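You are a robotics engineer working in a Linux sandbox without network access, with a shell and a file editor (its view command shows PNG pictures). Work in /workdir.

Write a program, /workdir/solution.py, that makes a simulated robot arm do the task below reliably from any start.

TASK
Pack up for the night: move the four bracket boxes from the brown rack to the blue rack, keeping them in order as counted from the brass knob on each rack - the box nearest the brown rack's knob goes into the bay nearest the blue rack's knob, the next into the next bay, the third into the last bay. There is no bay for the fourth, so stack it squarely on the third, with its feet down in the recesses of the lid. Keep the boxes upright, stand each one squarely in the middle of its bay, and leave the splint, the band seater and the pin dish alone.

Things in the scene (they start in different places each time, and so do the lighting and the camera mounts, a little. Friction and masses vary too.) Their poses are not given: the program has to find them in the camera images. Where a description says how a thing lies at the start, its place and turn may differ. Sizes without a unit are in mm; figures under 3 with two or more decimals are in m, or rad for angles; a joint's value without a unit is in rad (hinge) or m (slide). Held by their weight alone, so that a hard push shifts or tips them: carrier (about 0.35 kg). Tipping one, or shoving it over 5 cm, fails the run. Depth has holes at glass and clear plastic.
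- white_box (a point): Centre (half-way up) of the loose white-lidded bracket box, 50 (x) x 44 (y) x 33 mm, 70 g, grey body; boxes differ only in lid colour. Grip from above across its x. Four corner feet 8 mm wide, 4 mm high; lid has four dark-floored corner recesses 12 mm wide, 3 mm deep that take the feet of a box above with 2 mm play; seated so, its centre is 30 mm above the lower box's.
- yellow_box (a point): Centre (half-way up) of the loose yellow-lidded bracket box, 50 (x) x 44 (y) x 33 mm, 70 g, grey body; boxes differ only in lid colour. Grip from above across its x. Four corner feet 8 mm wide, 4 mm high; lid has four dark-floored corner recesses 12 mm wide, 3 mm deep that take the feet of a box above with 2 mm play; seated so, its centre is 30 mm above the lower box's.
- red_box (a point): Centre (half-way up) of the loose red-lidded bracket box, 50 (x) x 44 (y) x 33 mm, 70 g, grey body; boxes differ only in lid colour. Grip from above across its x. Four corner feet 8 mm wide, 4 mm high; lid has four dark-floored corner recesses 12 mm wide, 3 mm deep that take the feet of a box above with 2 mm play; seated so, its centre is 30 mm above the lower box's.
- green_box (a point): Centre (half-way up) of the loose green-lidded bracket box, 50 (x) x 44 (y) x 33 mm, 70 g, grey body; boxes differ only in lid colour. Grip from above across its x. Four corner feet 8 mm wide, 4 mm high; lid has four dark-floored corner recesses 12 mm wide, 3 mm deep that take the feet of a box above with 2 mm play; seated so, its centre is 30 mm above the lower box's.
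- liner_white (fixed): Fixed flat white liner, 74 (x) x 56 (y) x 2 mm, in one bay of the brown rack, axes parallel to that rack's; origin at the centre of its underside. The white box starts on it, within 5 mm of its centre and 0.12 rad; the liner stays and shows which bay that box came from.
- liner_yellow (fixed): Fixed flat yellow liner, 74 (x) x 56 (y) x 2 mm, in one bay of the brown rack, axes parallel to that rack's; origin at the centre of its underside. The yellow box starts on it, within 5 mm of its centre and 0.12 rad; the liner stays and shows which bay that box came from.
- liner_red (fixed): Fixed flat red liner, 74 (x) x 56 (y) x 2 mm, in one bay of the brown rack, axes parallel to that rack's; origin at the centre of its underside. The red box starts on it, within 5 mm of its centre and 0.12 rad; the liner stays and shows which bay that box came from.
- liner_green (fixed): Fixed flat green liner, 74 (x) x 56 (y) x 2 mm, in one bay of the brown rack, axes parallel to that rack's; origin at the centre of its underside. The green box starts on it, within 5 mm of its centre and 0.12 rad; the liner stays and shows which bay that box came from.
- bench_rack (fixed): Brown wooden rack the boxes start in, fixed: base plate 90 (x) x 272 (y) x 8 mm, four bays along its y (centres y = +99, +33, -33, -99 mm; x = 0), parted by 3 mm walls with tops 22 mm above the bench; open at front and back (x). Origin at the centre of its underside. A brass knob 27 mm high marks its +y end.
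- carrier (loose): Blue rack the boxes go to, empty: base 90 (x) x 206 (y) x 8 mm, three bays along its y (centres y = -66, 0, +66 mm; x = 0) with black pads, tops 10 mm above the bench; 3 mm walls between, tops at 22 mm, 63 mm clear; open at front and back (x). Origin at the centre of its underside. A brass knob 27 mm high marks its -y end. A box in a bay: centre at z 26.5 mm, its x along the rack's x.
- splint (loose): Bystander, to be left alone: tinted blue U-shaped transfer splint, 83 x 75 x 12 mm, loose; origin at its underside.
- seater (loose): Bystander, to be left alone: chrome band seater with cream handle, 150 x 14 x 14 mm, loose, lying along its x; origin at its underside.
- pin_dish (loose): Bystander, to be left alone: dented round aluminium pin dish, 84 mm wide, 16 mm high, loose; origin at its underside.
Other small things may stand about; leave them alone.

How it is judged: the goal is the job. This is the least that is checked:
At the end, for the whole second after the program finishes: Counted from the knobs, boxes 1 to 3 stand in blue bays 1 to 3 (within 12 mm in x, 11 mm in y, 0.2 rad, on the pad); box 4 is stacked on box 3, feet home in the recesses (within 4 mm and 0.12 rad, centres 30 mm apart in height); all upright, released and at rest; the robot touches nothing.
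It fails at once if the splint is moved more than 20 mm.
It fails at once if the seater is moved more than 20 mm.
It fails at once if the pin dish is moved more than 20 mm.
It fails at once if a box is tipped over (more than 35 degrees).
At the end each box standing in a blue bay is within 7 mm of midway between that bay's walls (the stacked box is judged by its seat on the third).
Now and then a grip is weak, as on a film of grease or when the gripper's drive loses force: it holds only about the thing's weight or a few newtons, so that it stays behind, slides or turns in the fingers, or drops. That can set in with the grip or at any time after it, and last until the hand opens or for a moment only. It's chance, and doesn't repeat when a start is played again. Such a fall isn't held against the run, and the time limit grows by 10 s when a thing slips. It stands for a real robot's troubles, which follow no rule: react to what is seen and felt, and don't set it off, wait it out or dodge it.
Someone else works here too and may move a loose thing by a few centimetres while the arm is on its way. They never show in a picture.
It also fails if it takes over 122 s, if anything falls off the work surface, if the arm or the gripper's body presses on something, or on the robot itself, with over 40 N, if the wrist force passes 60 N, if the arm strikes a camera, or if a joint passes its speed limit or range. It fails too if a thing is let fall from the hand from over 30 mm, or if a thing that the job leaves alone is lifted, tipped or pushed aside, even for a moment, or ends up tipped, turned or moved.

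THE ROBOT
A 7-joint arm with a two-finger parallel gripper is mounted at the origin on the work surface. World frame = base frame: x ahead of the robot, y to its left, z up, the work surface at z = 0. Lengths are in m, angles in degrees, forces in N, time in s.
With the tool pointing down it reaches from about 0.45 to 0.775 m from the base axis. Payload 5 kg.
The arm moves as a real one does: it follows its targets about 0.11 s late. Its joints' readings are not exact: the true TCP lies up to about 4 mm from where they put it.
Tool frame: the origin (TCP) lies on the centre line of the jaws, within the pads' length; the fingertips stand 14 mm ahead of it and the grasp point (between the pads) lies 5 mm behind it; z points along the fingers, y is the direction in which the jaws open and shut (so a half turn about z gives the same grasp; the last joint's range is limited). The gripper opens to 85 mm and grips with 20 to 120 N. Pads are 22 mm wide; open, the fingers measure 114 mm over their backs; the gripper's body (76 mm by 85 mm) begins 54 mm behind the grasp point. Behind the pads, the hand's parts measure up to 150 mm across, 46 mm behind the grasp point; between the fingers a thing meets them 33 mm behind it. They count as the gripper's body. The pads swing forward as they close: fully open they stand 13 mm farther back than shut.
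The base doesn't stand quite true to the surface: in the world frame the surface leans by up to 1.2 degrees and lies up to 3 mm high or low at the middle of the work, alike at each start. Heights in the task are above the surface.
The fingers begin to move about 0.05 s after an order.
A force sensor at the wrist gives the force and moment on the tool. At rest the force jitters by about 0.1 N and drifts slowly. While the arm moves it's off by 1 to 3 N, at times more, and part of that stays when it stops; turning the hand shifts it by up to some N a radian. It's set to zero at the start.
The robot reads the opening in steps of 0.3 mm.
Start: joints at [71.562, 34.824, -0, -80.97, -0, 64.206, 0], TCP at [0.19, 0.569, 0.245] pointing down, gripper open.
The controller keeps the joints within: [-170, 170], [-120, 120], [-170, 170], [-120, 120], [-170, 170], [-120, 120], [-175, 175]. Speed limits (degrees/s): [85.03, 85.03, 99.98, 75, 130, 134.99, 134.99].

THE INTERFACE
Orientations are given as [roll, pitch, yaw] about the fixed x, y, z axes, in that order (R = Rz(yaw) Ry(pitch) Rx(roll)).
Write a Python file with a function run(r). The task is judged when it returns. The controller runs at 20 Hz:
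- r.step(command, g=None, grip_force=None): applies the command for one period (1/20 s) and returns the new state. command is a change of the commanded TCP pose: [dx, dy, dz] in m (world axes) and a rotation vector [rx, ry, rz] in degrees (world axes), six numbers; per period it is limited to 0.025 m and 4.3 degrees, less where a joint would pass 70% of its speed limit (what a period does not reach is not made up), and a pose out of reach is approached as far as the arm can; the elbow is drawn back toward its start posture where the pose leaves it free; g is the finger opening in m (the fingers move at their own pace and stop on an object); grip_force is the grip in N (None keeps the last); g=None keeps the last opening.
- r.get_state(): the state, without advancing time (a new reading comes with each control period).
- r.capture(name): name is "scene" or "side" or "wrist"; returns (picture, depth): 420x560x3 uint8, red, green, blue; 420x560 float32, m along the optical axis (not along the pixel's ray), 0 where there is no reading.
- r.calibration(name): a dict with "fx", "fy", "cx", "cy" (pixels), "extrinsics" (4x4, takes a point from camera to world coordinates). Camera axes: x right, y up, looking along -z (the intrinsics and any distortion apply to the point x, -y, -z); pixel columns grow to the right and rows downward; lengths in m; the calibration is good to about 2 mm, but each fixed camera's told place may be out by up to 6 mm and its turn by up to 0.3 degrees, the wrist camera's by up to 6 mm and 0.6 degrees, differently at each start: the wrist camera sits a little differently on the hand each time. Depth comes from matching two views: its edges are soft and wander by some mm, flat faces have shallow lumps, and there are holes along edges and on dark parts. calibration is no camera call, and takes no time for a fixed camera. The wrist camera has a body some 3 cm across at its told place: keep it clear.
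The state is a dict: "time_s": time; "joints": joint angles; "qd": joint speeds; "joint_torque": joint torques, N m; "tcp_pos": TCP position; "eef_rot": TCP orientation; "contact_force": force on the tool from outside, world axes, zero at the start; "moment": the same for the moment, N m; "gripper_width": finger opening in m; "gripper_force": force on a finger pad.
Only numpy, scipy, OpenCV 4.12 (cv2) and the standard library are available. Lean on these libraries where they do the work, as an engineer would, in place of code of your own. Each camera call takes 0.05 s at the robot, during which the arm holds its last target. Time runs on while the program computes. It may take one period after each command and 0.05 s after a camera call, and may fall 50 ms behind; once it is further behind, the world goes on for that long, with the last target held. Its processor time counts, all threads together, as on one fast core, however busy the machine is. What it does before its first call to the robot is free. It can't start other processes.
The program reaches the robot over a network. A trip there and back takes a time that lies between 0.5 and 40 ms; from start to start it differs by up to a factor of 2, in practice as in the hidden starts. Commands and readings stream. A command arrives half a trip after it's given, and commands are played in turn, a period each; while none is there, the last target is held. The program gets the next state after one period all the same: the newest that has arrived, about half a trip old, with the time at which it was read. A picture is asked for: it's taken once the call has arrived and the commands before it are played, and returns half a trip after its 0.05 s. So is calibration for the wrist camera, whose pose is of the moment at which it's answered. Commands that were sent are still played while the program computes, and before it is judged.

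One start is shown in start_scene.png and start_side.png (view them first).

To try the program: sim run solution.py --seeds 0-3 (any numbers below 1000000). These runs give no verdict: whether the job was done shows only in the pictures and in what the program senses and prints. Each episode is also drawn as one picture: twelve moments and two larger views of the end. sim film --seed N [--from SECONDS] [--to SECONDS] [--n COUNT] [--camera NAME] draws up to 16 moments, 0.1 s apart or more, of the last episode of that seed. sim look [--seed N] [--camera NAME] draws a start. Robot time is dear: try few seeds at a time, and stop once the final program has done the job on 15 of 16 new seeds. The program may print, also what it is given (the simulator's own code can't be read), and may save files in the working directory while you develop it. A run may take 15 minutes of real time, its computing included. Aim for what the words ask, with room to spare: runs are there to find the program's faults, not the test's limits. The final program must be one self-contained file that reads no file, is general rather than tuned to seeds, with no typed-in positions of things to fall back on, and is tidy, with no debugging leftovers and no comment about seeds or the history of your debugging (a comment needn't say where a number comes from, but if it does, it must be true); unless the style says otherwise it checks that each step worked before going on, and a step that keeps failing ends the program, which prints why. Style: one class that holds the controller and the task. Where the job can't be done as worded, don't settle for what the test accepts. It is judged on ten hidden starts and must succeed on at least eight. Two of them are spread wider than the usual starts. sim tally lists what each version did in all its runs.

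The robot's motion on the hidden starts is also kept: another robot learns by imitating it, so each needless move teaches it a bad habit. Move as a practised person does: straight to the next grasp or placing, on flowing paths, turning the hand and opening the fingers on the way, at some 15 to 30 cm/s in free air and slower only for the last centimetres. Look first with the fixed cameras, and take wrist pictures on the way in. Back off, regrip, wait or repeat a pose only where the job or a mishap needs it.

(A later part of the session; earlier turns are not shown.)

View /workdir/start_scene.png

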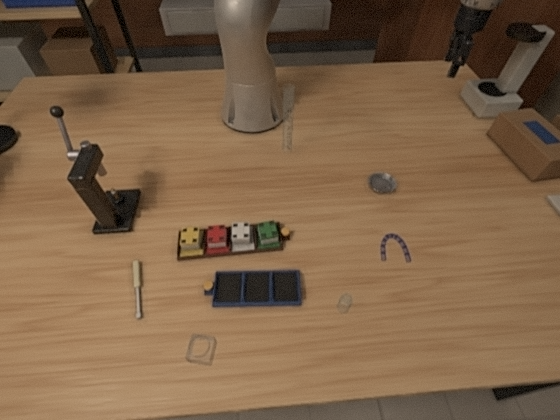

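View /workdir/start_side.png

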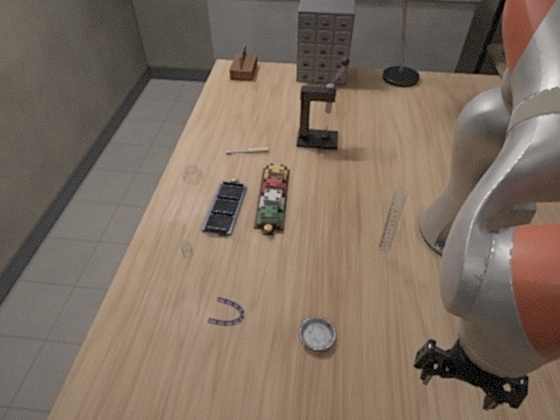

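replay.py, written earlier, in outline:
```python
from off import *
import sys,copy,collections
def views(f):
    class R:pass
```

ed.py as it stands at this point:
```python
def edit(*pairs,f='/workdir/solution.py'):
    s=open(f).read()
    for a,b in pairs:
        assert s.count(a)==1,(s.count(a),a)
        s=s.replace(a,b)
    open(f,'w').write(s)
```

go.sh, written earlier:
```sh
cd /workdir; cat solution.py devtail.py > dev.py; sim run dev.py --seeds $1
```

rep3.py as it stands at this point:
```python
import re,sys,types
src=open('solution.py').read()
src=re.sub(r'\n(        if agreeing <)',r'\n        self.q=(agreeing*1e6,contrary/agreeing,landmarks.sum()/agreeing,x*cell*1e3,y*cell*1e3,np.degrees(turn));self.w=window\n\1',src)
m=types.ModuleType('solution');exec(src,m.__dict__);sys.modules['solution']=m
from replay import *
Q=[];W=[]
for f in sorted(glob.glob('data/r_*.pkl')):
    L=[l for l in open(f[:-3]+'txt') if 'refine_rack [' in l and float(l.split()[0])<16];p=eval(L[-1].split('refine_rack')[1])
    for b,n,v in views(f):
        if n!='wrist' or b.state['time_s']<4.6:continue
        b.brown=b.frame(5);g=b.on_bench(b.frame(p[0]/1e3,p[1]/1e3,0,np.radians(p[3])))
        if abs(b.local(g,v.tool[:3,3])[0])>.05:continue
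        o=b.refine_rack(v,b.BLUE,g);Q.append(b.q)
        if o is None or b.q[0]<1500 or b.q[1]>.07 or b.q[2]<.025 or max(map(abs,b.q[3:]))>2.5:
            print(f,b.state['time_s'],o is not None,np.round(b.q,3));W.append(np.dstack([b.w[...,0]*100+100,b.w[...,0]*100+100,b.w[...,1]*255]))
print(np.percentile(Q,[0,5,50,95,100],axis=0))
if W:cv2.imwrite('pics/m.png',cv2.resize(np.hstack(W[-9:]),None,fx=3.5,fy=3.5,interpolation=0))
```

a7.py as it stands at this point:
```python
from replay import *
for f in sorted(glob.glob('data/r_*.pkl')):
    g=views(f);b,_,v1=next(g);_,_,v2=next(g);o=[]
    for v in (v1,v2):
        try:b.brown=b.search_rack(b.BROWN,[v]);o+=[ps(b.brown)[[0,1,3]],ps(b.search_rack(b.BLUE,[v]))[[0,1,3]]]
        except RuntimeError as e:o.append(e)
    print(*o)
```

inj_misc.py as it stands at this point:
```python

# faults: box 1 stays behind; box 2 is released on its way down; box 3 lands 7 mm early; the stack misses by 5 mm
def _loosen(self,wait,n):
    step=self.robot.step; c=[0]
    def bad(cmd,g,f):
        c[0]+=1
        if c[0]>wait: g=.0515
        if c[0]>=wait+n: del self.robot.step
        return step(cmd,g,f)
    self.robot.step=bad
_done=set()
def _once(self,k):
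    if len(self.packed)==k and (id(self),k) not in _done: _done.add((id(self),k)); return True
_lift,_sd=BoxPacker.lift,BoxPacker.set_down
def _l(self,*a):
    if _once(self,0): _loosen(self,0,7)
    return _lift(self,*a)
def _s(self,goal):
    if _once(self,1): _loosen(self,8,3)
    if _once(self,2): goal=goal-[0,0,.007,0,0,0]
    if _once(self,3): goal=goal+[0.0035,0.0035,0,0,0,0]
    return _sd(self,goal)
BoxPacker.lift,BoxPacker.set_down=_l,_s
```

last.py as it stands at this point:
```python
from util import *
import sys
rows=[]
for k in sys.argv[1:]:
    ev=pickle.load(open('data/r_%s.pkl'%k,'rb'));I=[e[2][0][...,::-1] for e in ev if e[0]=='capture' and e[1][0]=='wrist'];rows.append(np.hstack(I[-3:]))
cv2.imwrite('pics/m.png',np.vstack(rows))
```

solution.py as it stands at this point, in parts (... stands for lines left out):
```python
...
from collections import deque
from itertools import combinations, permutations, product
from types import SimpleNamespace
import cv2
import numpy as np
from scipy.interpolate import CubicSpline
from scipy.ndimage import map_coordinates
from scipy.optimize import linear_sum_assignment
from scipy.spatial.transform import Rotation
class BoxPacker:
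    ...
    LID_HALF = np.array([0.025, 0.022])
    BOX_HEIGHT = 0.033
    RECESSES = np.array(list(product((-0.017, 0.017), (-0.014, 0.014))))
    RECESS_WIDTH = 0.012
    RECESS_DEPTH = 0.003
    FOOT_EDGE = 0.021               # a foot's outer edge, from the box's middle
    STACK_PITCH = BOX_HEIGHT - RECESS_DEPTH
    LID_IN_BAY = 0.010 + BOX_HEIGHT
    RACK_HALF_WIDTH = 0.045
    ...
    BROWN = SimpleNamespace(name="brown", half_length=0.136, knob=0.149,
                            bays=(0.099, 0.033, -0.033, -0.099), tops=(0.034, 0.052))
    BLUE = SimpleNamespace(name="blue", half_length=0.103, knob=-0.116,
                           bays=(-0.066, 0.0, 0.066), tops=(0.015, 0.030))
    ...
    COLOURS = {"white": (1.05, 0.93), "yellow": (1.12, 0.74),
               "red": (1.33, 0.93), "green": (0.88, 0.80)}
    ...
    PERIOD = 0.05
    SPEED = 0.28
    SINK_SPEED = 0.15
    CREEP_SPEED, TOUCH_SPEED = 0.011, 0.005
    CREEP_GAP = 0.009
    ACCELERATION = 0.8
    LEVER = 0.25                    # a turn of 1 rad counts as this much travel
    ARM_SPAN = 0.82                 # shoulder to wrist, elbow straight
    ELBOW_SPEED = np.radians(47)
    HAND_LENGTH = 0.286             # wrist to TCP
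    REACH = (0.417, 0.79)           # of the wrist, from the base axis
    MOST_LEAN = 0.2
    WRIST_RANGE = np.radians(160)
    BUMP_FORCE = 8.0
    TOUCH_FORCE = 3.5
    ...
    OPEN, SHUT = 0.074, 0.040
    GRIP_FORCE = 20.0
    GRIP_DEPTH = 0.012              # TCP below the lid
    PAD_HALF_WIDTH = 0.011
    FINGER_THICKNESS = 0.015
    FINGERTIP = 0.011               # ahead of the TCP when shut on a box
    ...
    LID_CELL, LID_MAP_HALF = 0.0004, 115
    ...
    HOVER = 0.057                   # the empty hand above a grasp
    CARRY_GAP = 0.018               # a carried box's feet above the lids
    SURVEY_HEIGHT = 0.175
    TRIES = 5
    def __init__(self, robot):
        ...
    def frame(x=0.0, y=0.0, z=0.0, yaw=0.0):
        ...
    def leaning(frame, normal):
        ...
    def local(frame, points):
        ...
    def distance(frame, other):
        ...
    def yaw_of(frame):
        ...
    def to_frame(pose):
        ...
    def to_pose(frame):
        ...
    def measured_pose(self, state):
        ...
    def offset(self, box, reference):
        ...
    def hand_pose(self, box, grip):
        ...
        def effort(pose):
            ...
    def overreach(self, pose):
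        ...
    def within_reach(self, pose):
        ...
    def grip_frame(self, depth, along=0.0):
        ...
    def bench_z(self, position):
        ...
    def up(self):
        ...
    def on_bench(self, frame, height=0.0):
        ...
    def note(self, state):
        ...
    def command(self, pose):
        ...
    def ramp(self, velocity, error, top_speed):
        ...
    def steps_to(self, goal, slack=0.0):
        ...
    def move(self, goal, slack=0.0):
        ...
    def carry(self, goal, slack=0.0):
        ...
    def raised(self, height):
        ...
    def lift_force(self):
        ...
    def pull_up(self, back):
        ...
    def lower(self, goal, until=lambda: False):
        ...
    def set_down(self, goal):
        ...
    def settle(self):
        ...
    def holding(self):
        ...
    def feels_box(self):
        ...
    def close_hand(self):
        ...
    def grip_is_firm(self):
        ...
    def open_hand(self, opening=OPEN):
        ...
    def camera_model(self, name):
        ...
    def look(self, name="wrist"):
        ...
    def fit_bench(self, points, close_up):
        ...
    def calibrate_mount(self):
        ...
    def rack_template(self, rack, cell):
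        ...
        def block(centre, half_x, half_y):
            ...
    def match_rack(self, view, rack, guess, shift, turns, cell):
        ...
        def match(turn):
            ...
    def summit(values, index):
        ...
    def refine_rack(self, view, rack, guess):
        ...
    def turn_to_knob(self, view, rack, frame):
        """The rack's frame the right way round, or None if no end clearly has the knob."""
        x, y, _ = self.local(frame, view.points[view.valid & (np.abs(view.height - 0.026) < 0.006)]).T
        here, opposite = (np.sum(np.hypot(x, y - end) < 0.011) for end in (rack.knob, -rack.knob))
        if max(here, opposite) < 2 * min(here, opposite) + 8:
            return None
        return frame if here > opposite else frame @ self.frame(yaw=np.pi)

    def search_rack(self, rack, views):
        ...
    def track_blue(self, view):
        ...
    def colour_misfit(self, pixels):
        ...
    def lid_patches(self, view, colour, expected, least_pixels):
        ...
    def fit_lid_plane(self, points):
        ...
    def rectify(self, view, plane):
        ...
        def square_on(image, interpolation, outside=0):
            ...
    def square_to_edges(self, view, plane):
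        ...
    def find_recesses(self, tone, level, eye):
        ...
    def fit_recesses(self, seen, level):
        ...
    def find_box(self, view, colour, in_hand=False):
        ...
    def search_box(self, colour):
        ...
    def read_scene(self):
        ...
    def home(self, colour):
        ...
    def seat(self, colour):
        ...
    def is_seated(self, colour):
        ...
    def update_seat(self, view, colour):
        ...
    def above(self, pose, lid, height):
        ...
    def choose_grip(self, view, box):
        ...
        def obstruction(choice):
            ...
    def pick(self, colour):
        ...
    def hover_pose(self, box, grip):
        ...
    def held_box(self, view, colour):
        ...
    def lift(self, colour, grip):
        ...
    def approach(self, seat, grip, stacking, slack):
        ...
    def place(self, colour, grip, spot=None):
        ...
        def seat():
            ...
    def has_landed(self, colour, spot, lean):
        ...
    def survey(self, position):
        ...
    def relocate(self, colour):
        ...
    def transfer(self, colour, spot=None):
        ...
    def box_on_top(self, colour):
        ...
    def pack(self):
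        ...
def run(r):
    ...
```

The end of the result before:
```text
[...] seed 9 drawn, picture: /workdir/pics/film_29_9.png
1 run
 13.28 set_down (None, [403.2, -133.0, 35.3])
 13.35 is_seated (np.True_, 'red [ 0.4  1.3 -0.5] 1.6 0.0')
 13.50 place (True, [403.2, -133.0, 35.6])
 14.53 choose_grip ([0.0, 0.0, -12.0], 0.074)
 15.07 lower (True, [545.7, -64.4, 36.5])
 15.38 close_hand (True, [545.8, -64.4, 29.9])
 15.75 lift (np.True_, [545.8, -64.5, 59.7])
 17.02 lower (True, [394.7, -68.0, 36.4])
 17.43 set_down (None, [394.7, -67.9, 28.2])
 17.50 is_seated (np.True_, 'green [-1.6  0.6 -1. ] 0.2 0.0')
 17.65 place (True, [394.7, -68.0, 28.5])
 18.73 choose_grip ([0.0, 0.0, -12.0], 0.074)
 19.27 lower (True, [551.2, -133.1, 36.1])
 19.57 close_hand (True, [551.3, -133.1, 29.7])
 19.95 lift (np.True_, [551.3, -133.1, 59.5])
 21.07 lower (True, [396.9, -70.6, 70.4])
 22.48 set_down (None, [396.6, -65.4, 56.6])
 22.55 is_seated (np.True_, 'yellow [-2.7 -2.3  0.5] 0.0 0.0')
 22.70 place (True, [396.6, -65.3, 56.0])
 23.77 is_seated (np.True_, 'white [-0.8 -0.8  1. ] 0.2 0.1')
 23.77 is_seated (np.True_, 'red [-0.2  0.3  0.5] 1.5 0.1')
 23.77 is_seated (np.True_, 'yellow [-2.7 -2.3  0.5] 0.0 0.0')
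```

```bash
cd /workdir; tail -32 data/r_999771.txt | grep "find_box\|refine" | cut -c1-130; cat > rep4.py <<'E'
import re,sys,types
src=open('solution.py').read()
src=re.sub(r'\n(        if agreeing <)',r'\n        print("%s %5d %.3f %.3f %s|"%(rack.name[:2],agreeing*1e6,contrary/agreeing,landmarks.sum()/agreeing,(guess @ self.frame(yaw=turn) @ self.frame(x * cell, y * cell))[:2,3].round(2) if cell>.005 and rack is self.BLUE else ""),end="")\n\1',src)
src=re.sub(r'\n(        if max\(here, opp)',r'\n        print(here,opposite,end="|| ")\n\1',src)
m=types.ModuleType('solution');exec(src,m.__dict__);sys.modules['solution']=m
from replay import *
for i in (0,1):
  for f in sorted(glob.glob('data/r_*.pkl')):
    g=views(f);V=[next(g),next(g)];b,n,v=V[i]
    if n=='wrist':continue
    try:b.brown=b.search_rack(b.BROWN,[v]);b.search_rack(b.BLUE,[v]);print(n)
    except RuntimeError as e:print(e)
for f in sorted(glob.glob('data/s0*')):
    b=B(Fake(pickle.load(open(f,'rb'))));b.calibrate_mount();v=b.look('side')
    try:b.brown=b.search_rack(b.BROWN,[v]);b.search_rack(b.BLUE,[v]);print('side')
    except RuntimeError as e:print(e)
E
OPENBLAS_NUM_THREADS=1 python3 rep4.py
```

View /workdir/pics/film_29_9.png

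```text
 15.75 find_box ('green', [545.5, -65.4, 63.3, -169.7, 0.9], [-0.9, -0.1, -12.2, -89.8, 180.0])
 16.52 find_box ('green', [425.2, -69.3, 91.1, -172.4, 2.5], [-0.9, -0.1, -12.2, -89.7, 180.0])
 16.52 refine_rack [402.9, -134.4, -3.5, 7.3, 0.9]
 17.50 find_box ('green', [395.4, -69.0, 40.4, -172.6, 3.1], [-0.8, -0.1, -12.4, -89.8, 179.7])
 17.50 refine_rack [403.0, -134.6, -3.2, 7.1, 0.9]
 18.73 find_box ('yellow', [551.1, -133.2, 41.7, 0.6, 0.9], [-20.9, 27.6, 45.1, 95.0, 179.4])
 19.95 find_box ('yellow', [550.9, -133.3, 63.4, -179.7, 0.9], [-0.1, -0.1, -12.4, -89.7, 179.9])
 20.77 find_box ('yellow', [424.6, -95.5, 95.4, -174.0, 2.9], [-0.0, -0.1, -12.4, -89.9, 179.9])
 20.77 find_box ('green', [391.9, -68.2, 39.8, 7.5, 0.9], [29.3, -27.2, 45.1, 88.5, 176.4])
 22.55 find_box ('yellow', [397.5, -66.0, 71.1, 7.4, 3.2], [-0.3, -0.1, -14.6, 90.0, 178.8])
 23.77 find_box ('white', [411.6, -199.2, 38.6, 7.2, 0.9], [-100.8, 1.1, 132.4, 90.1, 178.2])
 23.77 find_box ('red', [403.4, -132.3, 39.0, -174.5, 0.9], [-33.3, 1.5, 132.4, -88.1, 178.2])
 23.77 find_box ('green', None, None)
 23.77 find_box ('yellow', [394.4, -66.0, 69.5, 7.8, 0.9], [33.7, 0.5, 102.4, 89.5, 178.2])
 23.77 refine_rack [403.3, -133.4, -3.9, 7.2, 0.9]
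br 21409 0.010 0.334 |br  8821 0.015 0.337 |31 0|| bl 17400 0.028 0.090 [ 0.58 -0.12]|bl  9556 0.012 0.123 |27 0|| scene
br 22088 0.025 0.351 |br 13050 0.012 0.380 |32 0|| bl 17251 0.021 0.060 [0.53 0.03]|bl  7840 0.013 0.061 |26 0|| scene
br 21167 0.020 0.353 |br  9265 0.018 0.363 |30 0|| bl 17233 0.024 0.069 [0.7  0.05]|bl 11306 0.016 0.089 |35 0|| scene
br 22259 0.015 0.335 |br 12468 0.012 0.368 |35 0|| bl 17651 0.021 0.043 [ 0.48 -0.04]|bl  7625 0.019 0.033 |25 0|| scene
br 21807 0.019 0.338 |br 12918 0.017 0.372 |35 0|| bl 17262 0.030 0.031 [0.46 0.04]|bl  6959 0.017 0.031 |22 0|| scene
br 21836 0.013 0.339 |br 10035 0.006 0.347 |23 0|| bl 17692 0.017 0.100 [ 0.66 -0.09]|bl 11428 0.007 0.123 |33 0|| scene
br 21846 0.013 0.337 |br 11947 0.017 0.369 |44 0|| bl 17723 0.021 0.105 [0.39 0.16]|bl  6786 0.027 0.131 |28 0|| scene
br 21783 0.014 0.339 |br 10128 0.009 0.363 |27 0|| bl 17160 0.035 0.065 [ 0.66 -0.03]|bl 11381 0.016 0.088 |37 0|| scene
br 21649 0.010 0.337 |br  9098 0.011 0.347 |26 0|| bl 17468 0.026 0.069 [0.63 0.09]|bl 10361 0.011 0.084 |50 0|| scene
br 22009 0.020 0.343 |br 11215 0.011 0.361 |27 0|| bl 17760 0.022 0.061 [0.71 0.09]|bl 12423 0.007 0.089 |56 0|| scene
br 22195 0.011 0.341 |br 11548 0.007 0.370 |37 0|| bl 17367 0.028 0.053 [0.41 0.13]|bl  6678 0.016 0.063 |26 0|| scene
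br 21644 0.012 0.352 |br 11010 0.015 0.375 |30 0|| bl 17610 0.018 0.065 [ 0.72 -0.04]|bl 12797 0.013 0.085 |51 0|| scene
br 21868 0.016 0.334 |br 11218 0.014 0.365 |40 0|| bl 17634 0.018 0.046 [0.39 0.17]|bl  6337 0.022 0.046 |23 0|| scene
br 21895 0.023 0.340 |br 13525 0.010 0.379 |45 0|| bl 17458 0.024 0.037 [0.45 0.09]|bl  7089 0.011 0.045 |27 0|| scene
br 21528 0.020 0.333 |br 10674 0.019 0.353 |28 0|| bl 16432 0.019 0.064 [ 0.42 -0.12]|bl  6411 0.010 0.065 |26 0|| scene
br 20983 0.031 0.351 |br  7823 0.035 0.366 |0 28|| bl 17381 0.016 0.138 [ 0.49 -0.05]|bl  5777 0.023 0.186 |18 0|| side
br 20352 0.036 0.360 |br  6955 0.028 0.373 |0 21|| bl 17212 0.022 0.147 [0.46 0.04]|bl  6546 0.027 0.186 |17 0|| side
br 20988 0.033 0.359 |br  7505 0.044 0.387 |0 26|| bl 16672 0.029 0.108 [ 0.66 -0.09]|bl  5101 0.046 0.141 |6 0|| the blue rack is not to be seen
br 21396 0.029 0.352 |br  7467 0.033 0.376 |32 1|| bl 17494 0.017 0.146 [ 0.67 -0.03]|bl  5820 0.015 0.169 |11 0|| side
br 20763 0.030 0.348 |br  6442 0.022 0.374 |4 15|| the brown rack is not to be seen
br 21653 0.020 0.340 |br  8153 0.022 0.355 |28 0|| bl 17077 0.033 0.128 [0.4  0.17]|bl  7818 0.031 0.141 |25 0|| side
br 20817 0.034 0.343 |br  6767 0.046 0.367 |0 26|| bl 16573 0.041 0.122 [ 0.43 -0.12]|bl  4948 0.045 0.178 |12 0|| side
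br 21577 0.029 0.345 |br  8891 0.036 0.356 |39 0|| bl 16405 0.048 0.140 [ 0.58 -0.12]|bl  4945 0.054 0.174 |12 0|| side
br 20910 0.040 0.361 |br  7518 0.043 0.366 |23 2|| bl 17909 0.013 0.164 [0.53 0.03]|bl  6451 0.006 0.202 |16 0|| side
br 21085 0.033 0.358 |br  6865 0.047 0.390 |0 29|| bl 17486 0.019 0.126 [0.71 0.05]|bl  6274 0.023 0.156 |11 0|| side
br 21446 0.027 0.339 |br  9199 0.026 0.370 |2 49|| bl 17242 0.027 0.140 [0.4  0.16]|bl  8056 0.030 0.180 |18 0|| side
br 21404 0.035 0.338 |br  8680 0.043 0.361 |31 0|| bl 17446 0.027 0.120 [0.63 0.09]|bl  6997 0.015 0.175 |13 0|| side
br 21186 0.026 0.348 |br  7857 0.025 0.376 |2 34|| bl 17236 0.031 0.138 [0.71 0.09]|bl  7075 0.021 0.179 |18 0|| side
br 21589 0.022 0.334 |br  7826 0.031 0.356 |33 0|| bl 17036 0.036 0.134 [0.41 0.12]|bl  7351 0.034 0.173 |20 0|| side
br 20169 0.032 0.356 |br  6685 0.023 0.370 |1 26|| bl 17357 0.032 0.126 [0.45 0.09]|bl  7076 0.035 0.144 |22 0|| side
```

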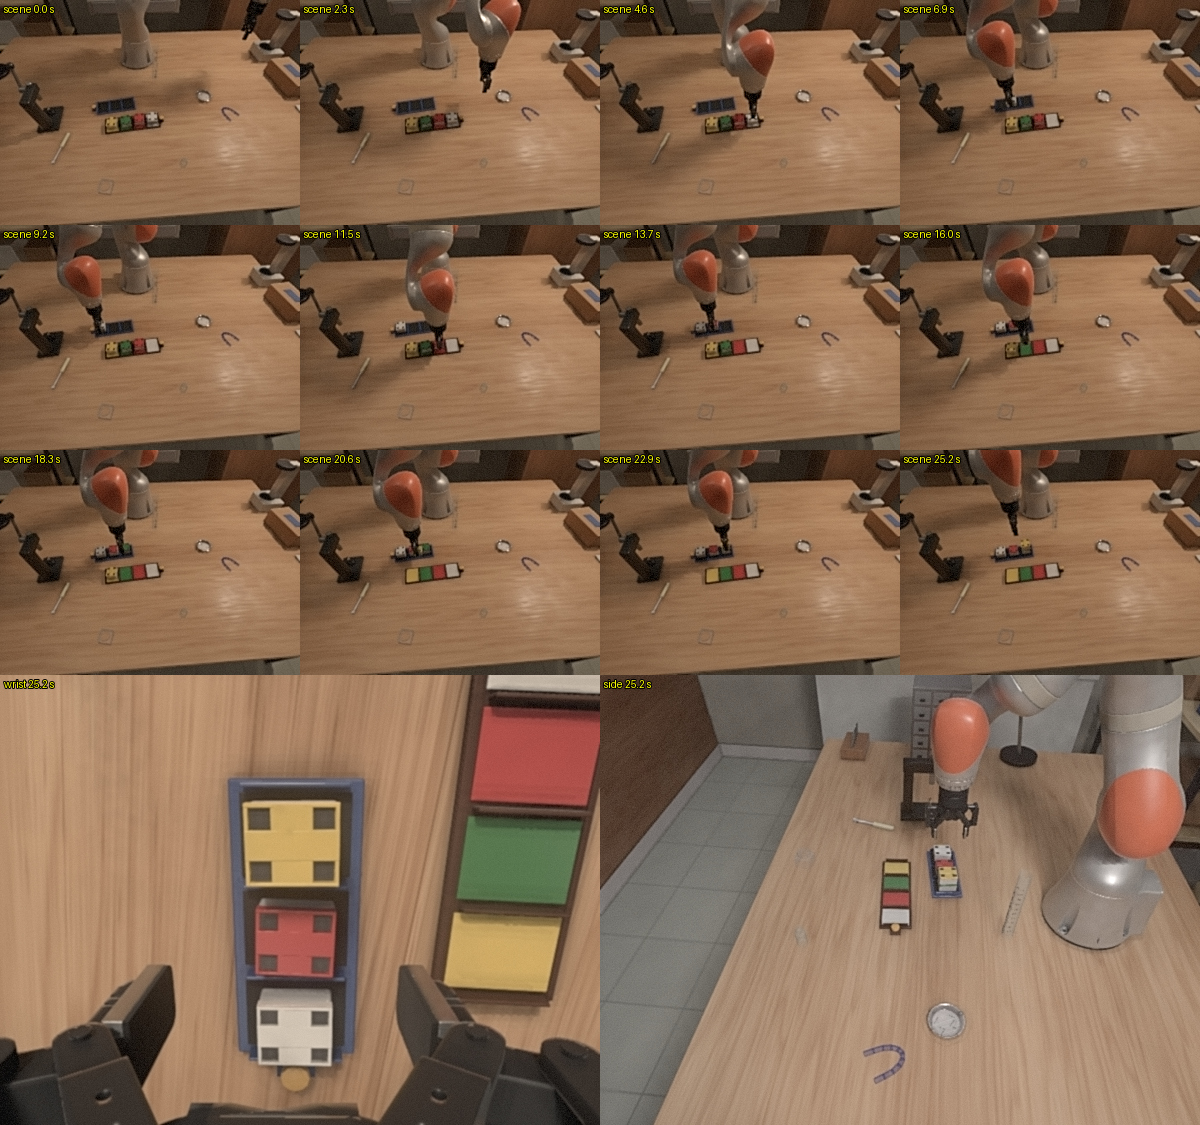

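```bash
cd /workdir; python3 - <<'E'
from ed import edit
edit(('2 * min(here, opposite) + 8','2 * min(here, opposite) + 5'))
E
sed -e '/_once(self,[012])/d' -e 's/0.0035,0.0035/0.0,0.0065/' inj_misc.py > inj_stack.py; cat solution.py inj_stack.py devtail.py > fault_stack.py; sim run fault_stack.py --seeds 11; tail -26 data/r_986812.txt | cut -c1-120; awk 'length>105' solution.py; wc -l solution.py
```

```text
seed 11: ran (26.55 s, 0.39 s of it while the program computed)
  peaks (forces smoothed over 0.04 s; joint_speed as a share of its limit): {'wrist_N': 18.36, 'joint_speed': 0.63}
  printed:
    All four boxes are packed.
    log 986812   0.23 read_scene (['green', 'white', 'red', 'yellow'], [512.2, -5.8, 1.5, -7.7, 1.3], [663.7, -28.7, 4.9, -6.6, 1.3])
    green [-0.8  0.3 -0.4] 0.3 0.0 | white [ 1.4  0.3 -0. ] 0.2 0.0 | red [0.4 0.2 0.3] 0.1 0.0 | yellow [ 0.1  0.  -0.1] 0.1 0.0
seed 11 drawn, picture: /workdir/pics/film_30_11.png
1 run
 18.45 choose_grip ([0.0, 0.0, -12.0], 0.074)
 19.00 lower (True, [498.2, -107.6, 37.1])
 19.30 close_hand (True, [498.3, -107.6, 28.5])
 19.68 find_box ('yellow', [498.4, -103.7, 63.1, 169.5, 1.2], [3.8, -0.0, -12.1, -88.6, 180.0])
 19.68 lift (np.True_, [498.3, -107.6, 59.4])
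 20.71 find_box ('yellow', [653.9, 7.0, 99.7, 172.8, 1.3], [3.3, -0.0, -12.0, -89.4, 180.0])
 20.71 find_box ('red', [678.3, 36.6, 43.6, -6.4, 1.3], [35.5, 19.6, 44.5, 89.7, 180.0])
 21.01 lower (True, [675.3, 34.7, 74.4])
 21.76 set_down (None, [676.3, 39.8, 64.1])
 21.83 find_box ('yellow', [676.5, 43.1, 76.2, 173.9, 1.3], [3.2, -0.0, -12.1, -89.6, 179.9])
 21.83 is_seated (False, 'yellow [ 0.5 -6.5  2.6] 0.2 0.0')
 22.46 find_box ('yellow', [674.5, 18.6, 99.6, 173.8, 1.3], [3.2, 0.0, -12.0, -89.6, 179.9])
 22.46 find_box ('red', [677.4, 36.1, 43.6, -6.3, 1.3], [21.0, -0.2, 44.0, 90.5, 179.9])
 22.71 lower (True, [675.8, 24.6, 78.3])
 23.86 set_down (None, [676.8, 33.0, 61.4])
 23.93 find_box ('yellow', [676.8, 36.2, 73.5, 173.8, 1.3], [3.2, -0.0, -12.1, -89.7, 180.0])
 23.93 is_seated (np.True_, 'yellow [ 0.1  0.  -0.1] 0.1 0.0')
 24.08 place (True, [676.7, 33.0, 61.6])
 25.12 find_box ('green', [663.0, -95.7, 43.1, 174.1, 1.3], [-98.1, 0.2, 132.6, -90.0, 178.7])
 25.12 find_box ('white', [672.2, -30.2, 43.2, -6.3, 1.3], [-32.1, 2.6, 132.5, 90.4, 178.7])
 25.12 find_box ('red', None, None)
 25.12 find_box ('yellow', [677.5, 35.6, 73.2, 173.8, 1.3], [33.9, 1.2, 102.5, -89.7, 178.7])
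 25.12 refine_rack [669.6, -29.6, 0.3, -6.4, 1.3]
 25.12 is_seated (np.True_, 'green [-0.8  0.3 -0.4] 0.3 0.0')
 25.12 is_seated (np.True_, 'white [ 1.4  0.3 -0. ] 0.2 0.0')
 25.12 is_seated (np.True_, 'yellow [ 0.1  0.  -0.1] 0.1 0.0')
969 solution.py
```

```bash
cd /workdir; sim run solution.py --seeds 100-105; cat > ends.py <<'E'
import cv2,glob,sys,os,numpy as np
I=[]
for s in range(int(sys.argv[1]),int(sys.argv[2])+1):
    f=max(glob.glob('pics/film_*_%d.png'%s),key=os.path.getmtime);i=cv2.imread(f)[675:]
    i=np.hstack([i[:,130:460],cv2.resize(i[100:350,740:1020],None,fx=1.8,fy=1.8,interpolation=cv2.INTER_CUBIC)]);cv2.putText(i,str(s),(5,25),0,.8,(255,255,255),2);I.append(i)
if len(I)%2:I.append(I[0]*0)
cv2.imwrite('pics/m.png',np.vstack([np.hstack(I[i:i+2]) for i in range(0,len(I),2)]))
E
python3 ends.py 100 105
```

View /workdir/pics/m.png

```text
seed 100: ran (26.03 s, 0.32 s of it while the program computed)
  peaks (forces smoothed over 0.04 s; joint_speed as a share of its limit): {'wrist_N': 12.47, 'joint_speed': 0.63}
  printed:
    All four boxes are packed.
seed 101: ran (26.29 s, 0.3 s of it while the program computed)
  peaks (forces smoothed over 0.04 s; joint_speed as a share of its limit): {'wrist_N': 17.97, 'joint_speed': 0.63}
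  printed:
    All four boxes are packed.
seed 102: ran (24.72 s, 0.39 s of it while the program computed)
  peaks (forces smoothed over 0.04 s; joint_speed as a share of its limit): {'wrist_N': 13.84, 'joint_speed': 0.63}; upsets: ['carrier was moved 26 mm at 4.3 s']
  printed:
    All four boxes are packed.
seed 103: ran (25.67 s, 0.32 s of it while the program computed)
  peaks (forces smoothed over 0.04 s; joint_speed as a share of its limit): {'wrist_N': 17.89, 'joint_speed': 0.61}; upsets: ['carrier was moved 18 mm at 3.5 s']
  printed:
    All four boxes are packed.
seed 104: ran (24.42 s, 0.36 s of it while the program computed)
  peaks (forces smoothed over 0.04 s; joint_speed as a share of its limit): {'wrist_N': 13.14, 'joint_speed': 0.63}
  printed:
    All four boxes are packed.
seed 105: ran (25.57 s, 0.42 s of it while the program computed)
  peaks (forces smoothed over 0.04 s; joint_speed as a share of its limit): {'wrist_N': 9.66, 'joint_speed': 0.63}; upsets: ['carrier was moved 29 mm at 2.8 s']
  printed:
    All four boxes are packed.
seed 100 drawn, picture: /workdir/pics/film_36_100.png
seed 101 drawn, picture: /workdir/pics/film_36_101.png
seed 102 drawn, picture: /workdir/pics/film_36_102.png
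seed 103 drawn, picture: /workdir/pics/film_36_103.png
seed 104 drawn, picture: /workdir/pics/film_36_104.png
seed 105 drawn, picture: /workdir/pics/film_36_105.png
6 run
```

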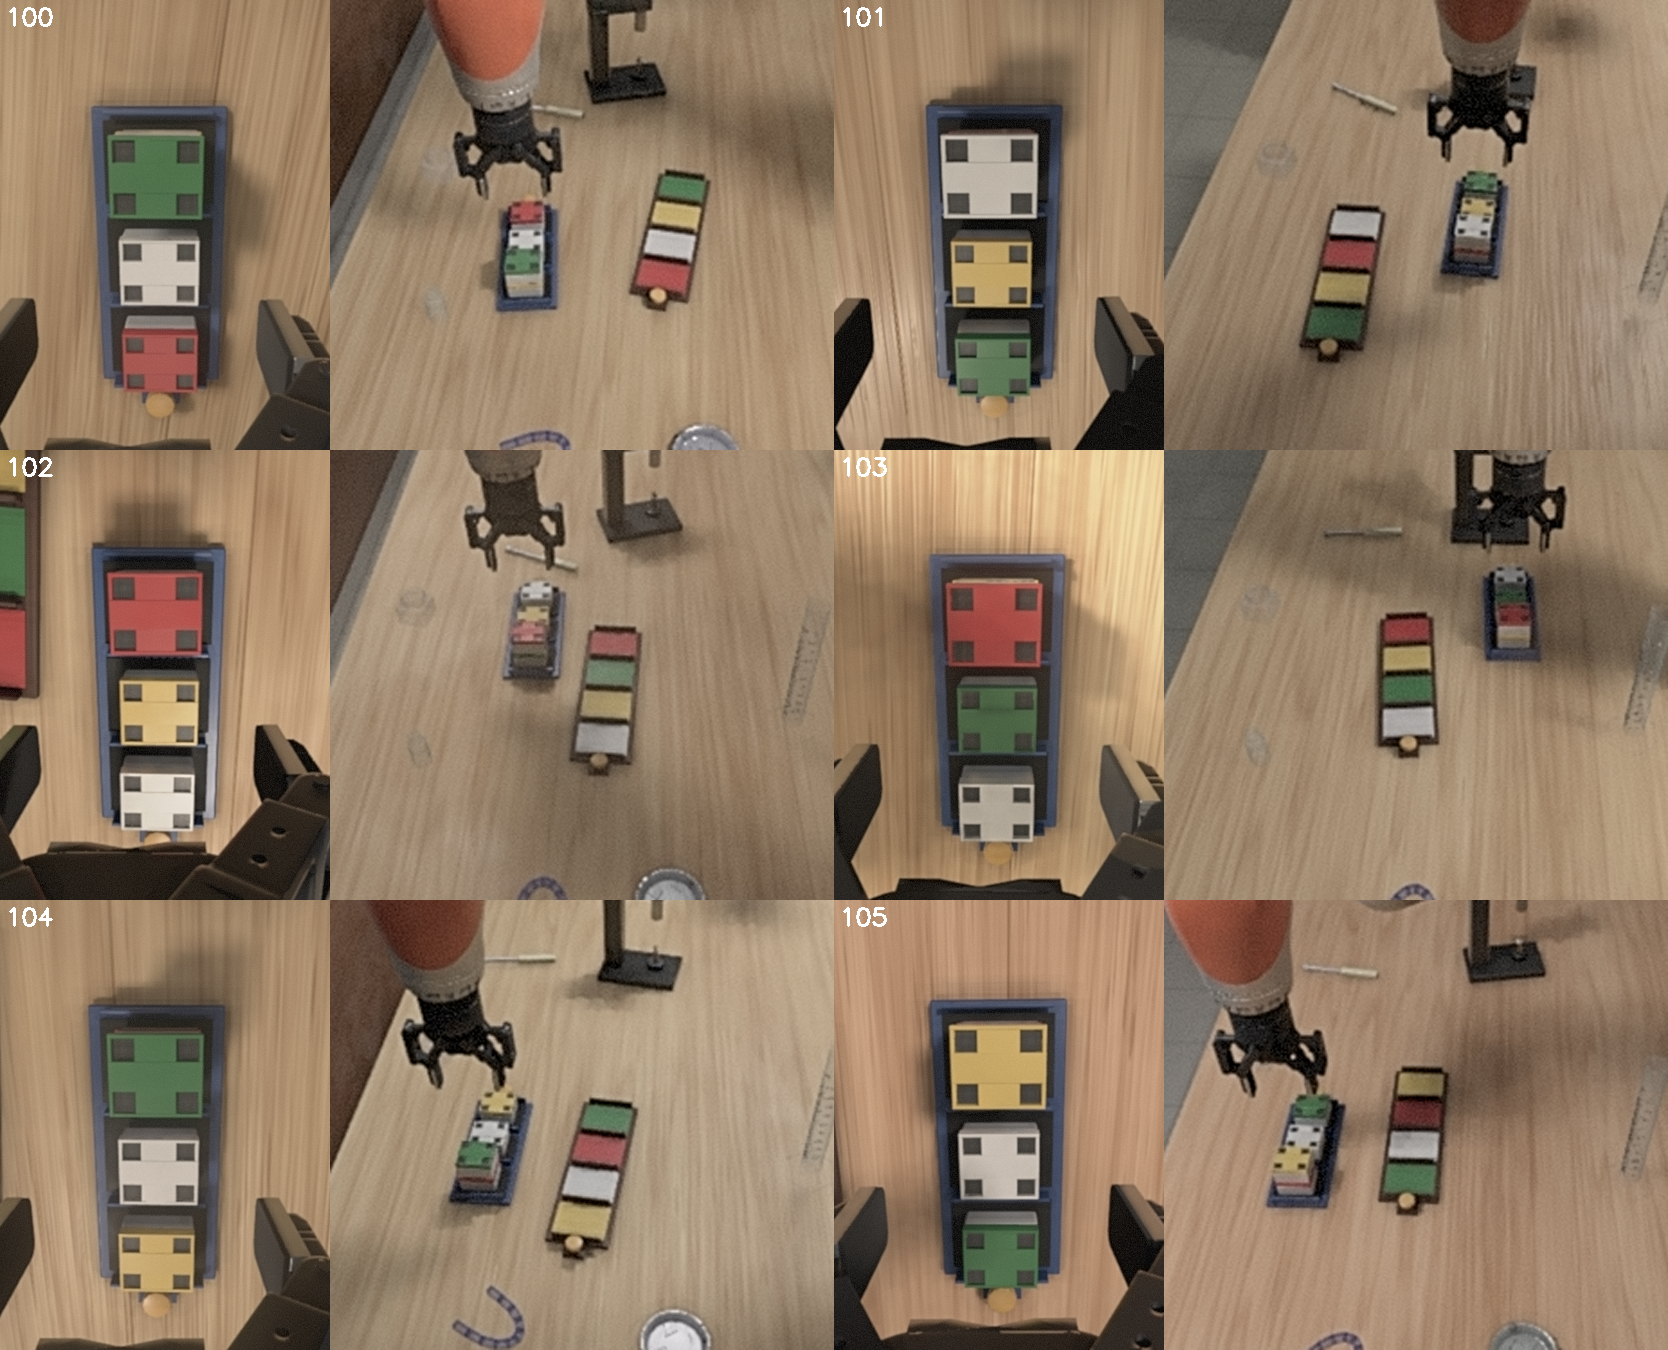

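```bash
cd /workdir; sim run solution.py --seeds 106-110 | grep -v drawn; sim run solution.py --seeds 111-115 | grep -v drawn; python3 ends.py 106 109; cp pics/m.png pics/m2.png; python3 ends.py 110 115
```

View /workdir/pics/m2.png

View /workdir/pics/m.png

```text
seed 106: ran (27.0 s, 0.24 s of it while the program computed)
  peaks (forces smoothed over 0.04 s; joint_speed as a share of its limit): {'wrist_N': 19.76, 'joint_speed': 0.63}
  printed:
    All four boxes are packed.
seed 107: ran (24.68 s, 0.37 s of it while the program computed)
  peaks (forces smoothed over 0.04 s; joint_speed as a share of its limit): {'wrist_N': 12.33, 'joint_speed': 0.63}
  printed:
    All four boxes are packed.
seed 108: ran (25.31 s, 0.41 s of it while the program computed)
  peaks (forces smoothed over 0.04 s; joint_speed as a share of its limit): {'wrist_N': 13.85, 'joint_speed': 0.63}; upsets: ['carrier was moved 27 mm at 2.6 s']
  printed:
    All four boxes are packed.
seed 109: ran (23.57 s, 0.25 s of it while the program computed)
  peaks (forces smoothed over 0.04 s; joint_speed as a share of its limit): {'wrist_N': 15.35, 'joint_speed': 0.62}
  printed:
    All four boxes are packed.
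seed 110: ran (25.45 s, 0.27 s of it while the program computed)
  peaks (forces smoothed over 0.04 s; joint_speed as a share of its limit): {'wrist_N': 17.4, 'joint_speed': 0.62}
  printed:
    All four boxes are packed.
5 run
seed 111: ran (24.75 s, 0.33 s of it while the program computed)
  peaks (forces smoothed over 0.04 s; joint_speed as a share of its limit): {'wrist_N': 11.41, 'joint_speed': 0.63}
  printed:
    All four boxes are packed.
seed 112: ran (26.21 s, 0.36 s of it while the program computed)
  peaks (forces smoothed over 0.04 s; joint_speed as a share of its limit): {'wrist_N': 11.59, 'joint_speed': 0.63}
  printed:
    All four boxes are packed.
seed 113: ran (26.58 s, 0.25 s of it while the program computed)
  peaks (forces smoothed over 0.04 s; joint_speed as a share of its limit): {'wrist_N': 12.79, 'joint_speed': 0.63}
  printed:
    All four boxes are packed.
seed 114: ran (23.97 s, 0.3 s of it while the program computed)
  peaks (forces smoothed over 0.04 s; joint_speed as a share of its limit): {'wrist_N': 19.71, 'joint_speed': 0.62}
  printed:
    All four boxes are packed.
seed 115: ran (26.56 s, 0.31 s of it while the program computed)
  peaks (forces smoothed over 0.04 s; joint_speed as a share of its limit): {'wrist_N': 19.17, 'joint_speed': 0.63}
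  printed:
    All four boxes are packed.
5 run
```

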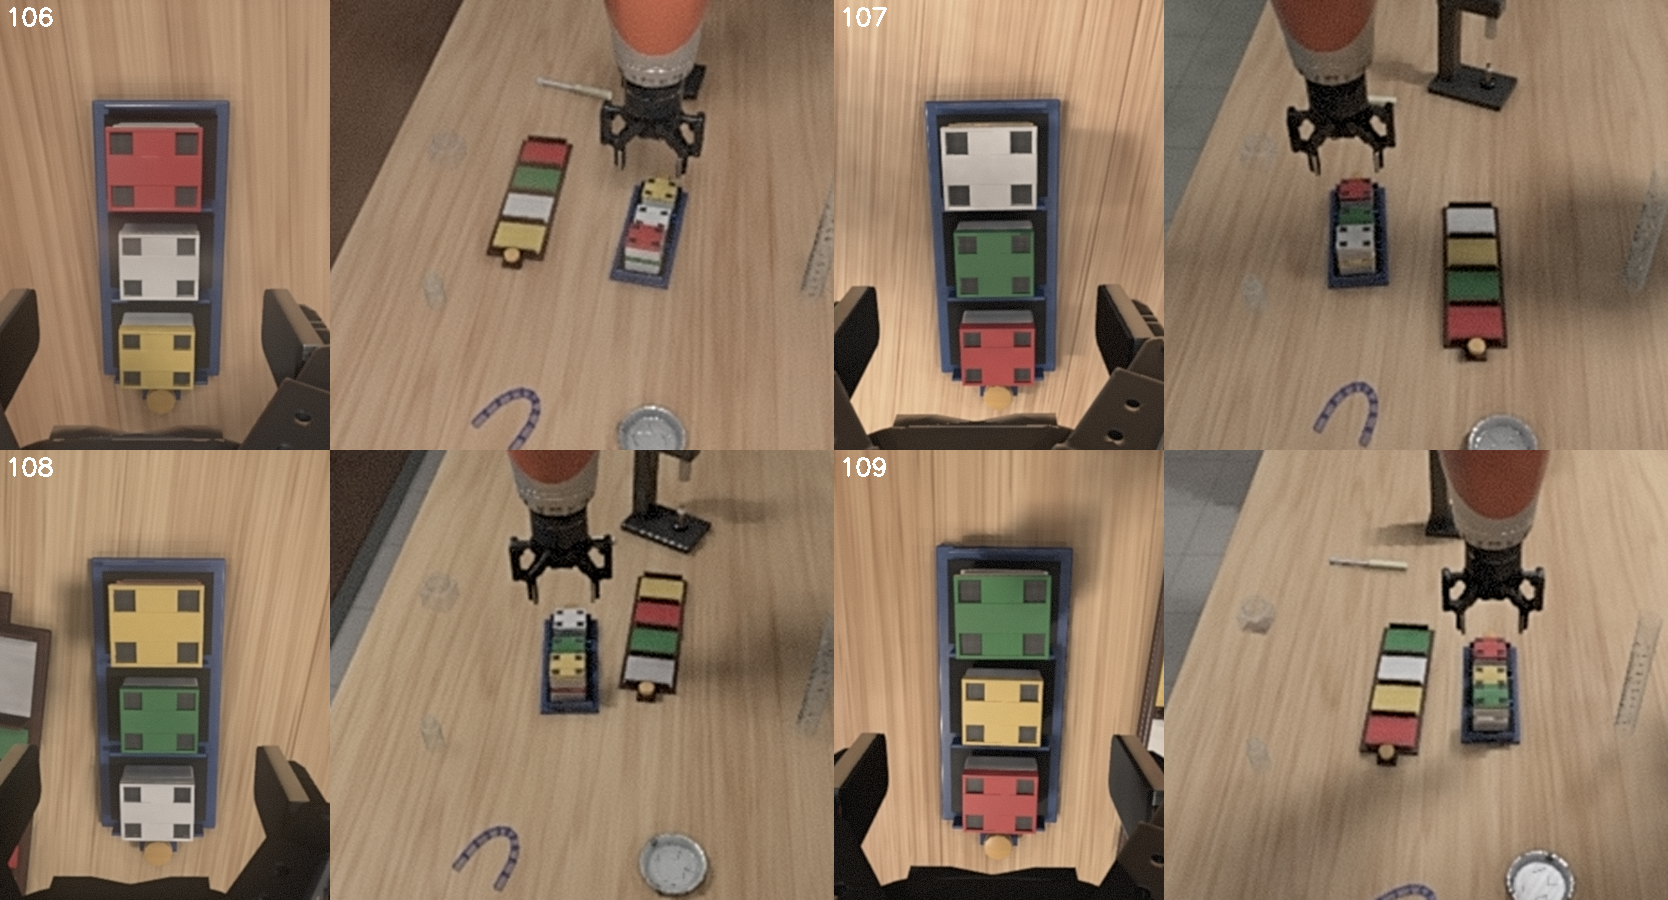

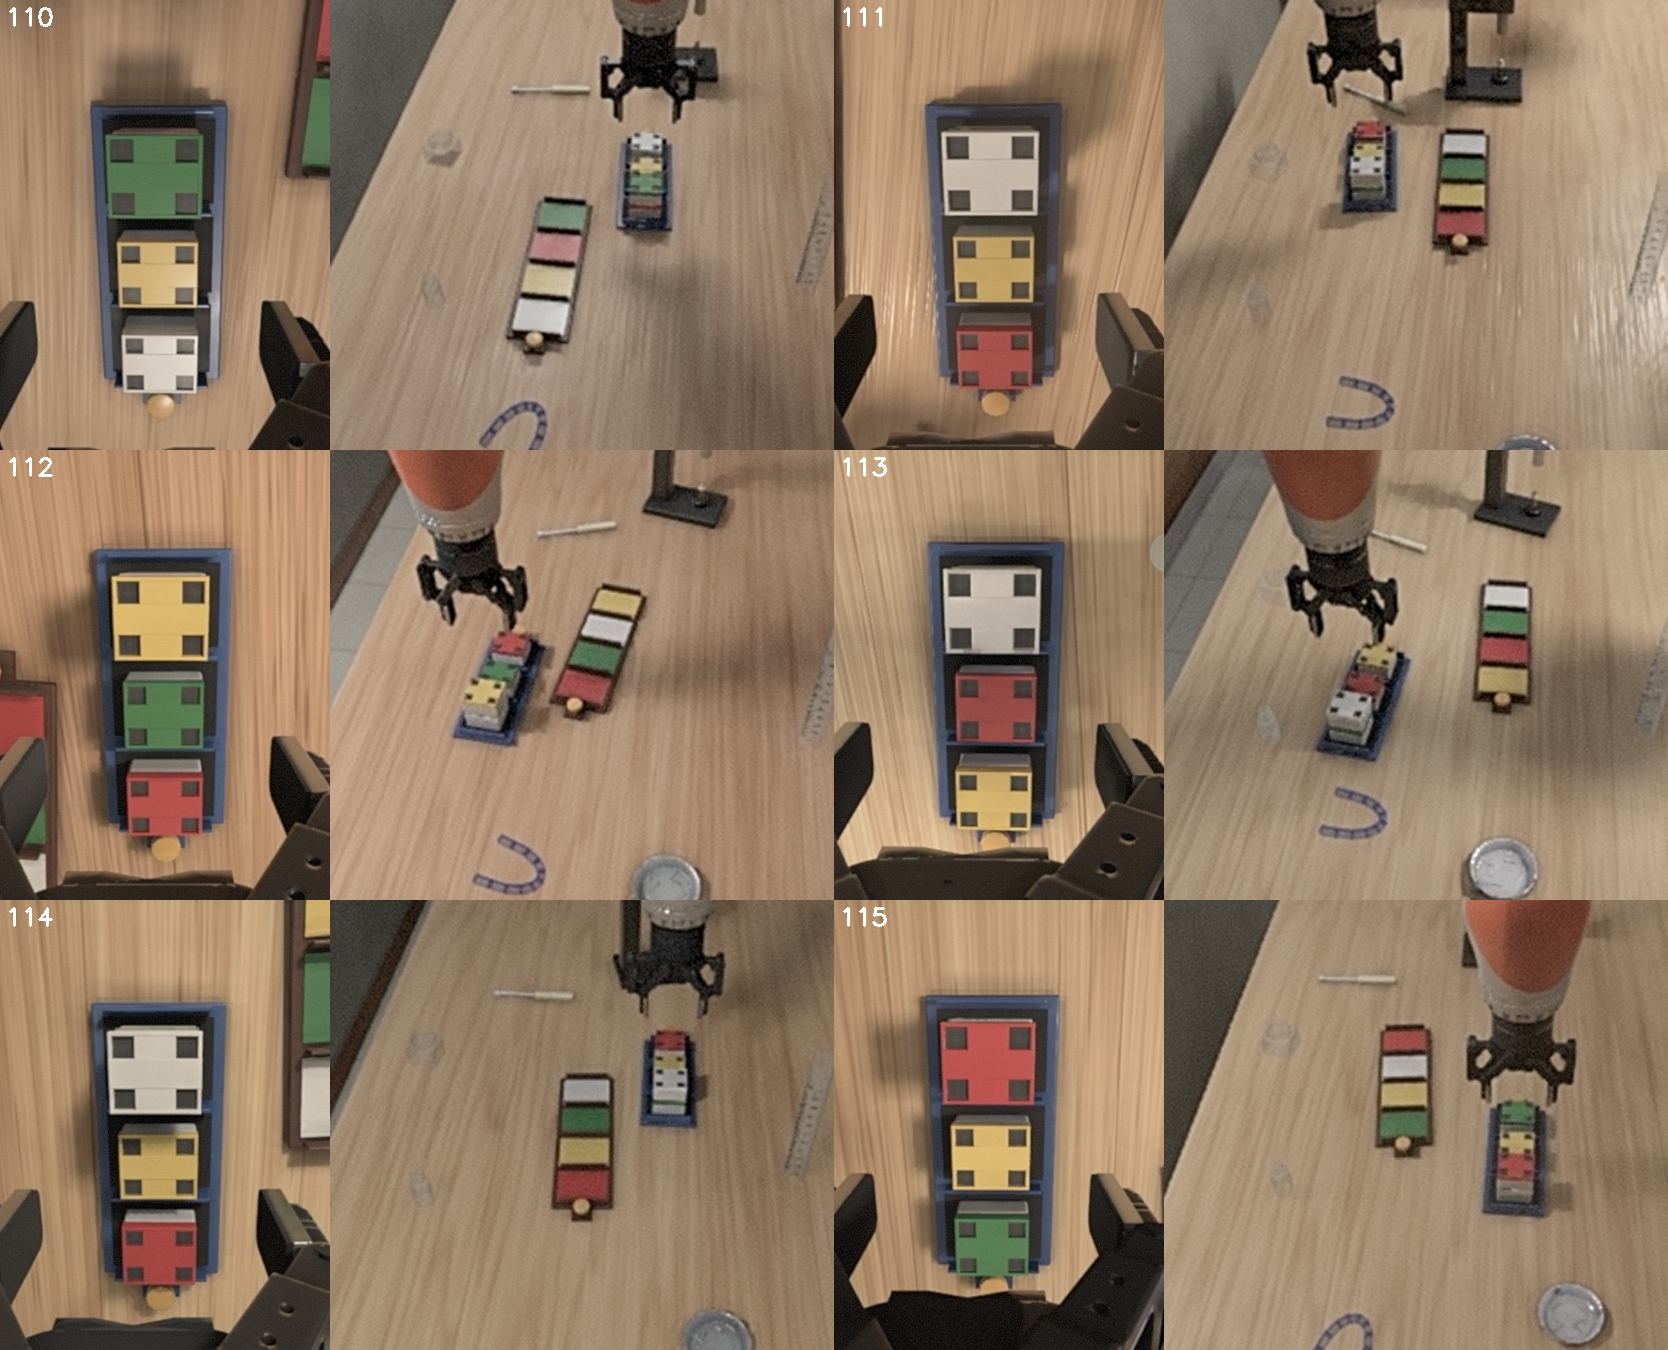

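```bash
cd /workdir; mkdir -p dev; for f in *.py go.sh out.txt; do [ $f = solution.py ] || mv $f dev/; done; rm -rf __pycache__; grep -n -i "seed\|open(\|pickle\|debug" solution.py; python3 - <<'E'
import re
s=open('/workdir/solution.py').read()
print('unused:',[n for n in re.findall(r'def (\w+)',s)+re.findall(r'^    ([A-Z_]+)\b',s,re.M) if len(re.findall(r'\b'+n+r'\b',s))<2], 'classes:',s.count('\nclass '))
E
sim tally | cut -c1-200 | tail -50; ls
```

```text
unused: ['__init__'] classes: 1
versions 1-1: 2 runs
version 2, probe1.py: 1 runs, on seeds 0; peak wrist force 34 N, highest fall 0 mm, largest shift of a thing to be left alone 0 mm
version 3, probe0.py: 6 runs, on seeds 2-7; peak wrist force 0 N, highest fall 0 mm, largest shift of a thing to be left alone 0 mm
version 4, dev.py: 8 runs, on seeds 0-7; peak wrist force 24 N, highest fall 0 mm, largest shift of a thing to be left alone 0 mm
version 5, fault_press.py: 2 runs, on seeds 8-9; peak wrist force 60 N, highest fall 2 mm, largest shift of a thing to be left alone 0 mm
version 6, fault_drop.py: 2 runs, on seeds 10-11; peak wrist force 0 N, highest fall 0 mm, largest shift of a thing to be left alone 0 mm
version 7, fault_drop.py: 2 runs, on seeds 10-11; peak wrist force 10 N, highest fall 39 mm, largest shift of a thing to be left alone 0 mm
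version 8, fault_misc.py: 1 runs, on seeds 9; peak wrist force 21 N, highest fall 37 mm, largest shift of a thing to be left alone 0 mm
version 9, fault_drop.py: 3 runs, on seeds 12-14; peak wrist force 17 N, highest fall 45 mm, largest shift of a thing to be left alone 0 mm
version 10, fault_misc.py: 1 runs, on seeds 9; peak wrist force 40 N, highest fall 4 mm, largest shift of a thing to be left alone 0 mm
version 11, fault_misc.py: 1 runs, on seeds 9; peak wrist force 35 N, highest fall 7 mm, largest shift of a thing to be left alone 0 mm
version 12, fault_stack.py: 1 runs, on seeds 11; peak wrist force 18 N, highest fall 0 mm, largest shift of a thing to be left alone 0 mm
version 13, solution.py as it stands: 16 runs, on seeds 100-115; peak wrist force 20 N, highest fall 0 mm, largest shift of a thing to be left alone 0 mm
data
dev
pics
solution.py
start_scene.png
start_side.png
```

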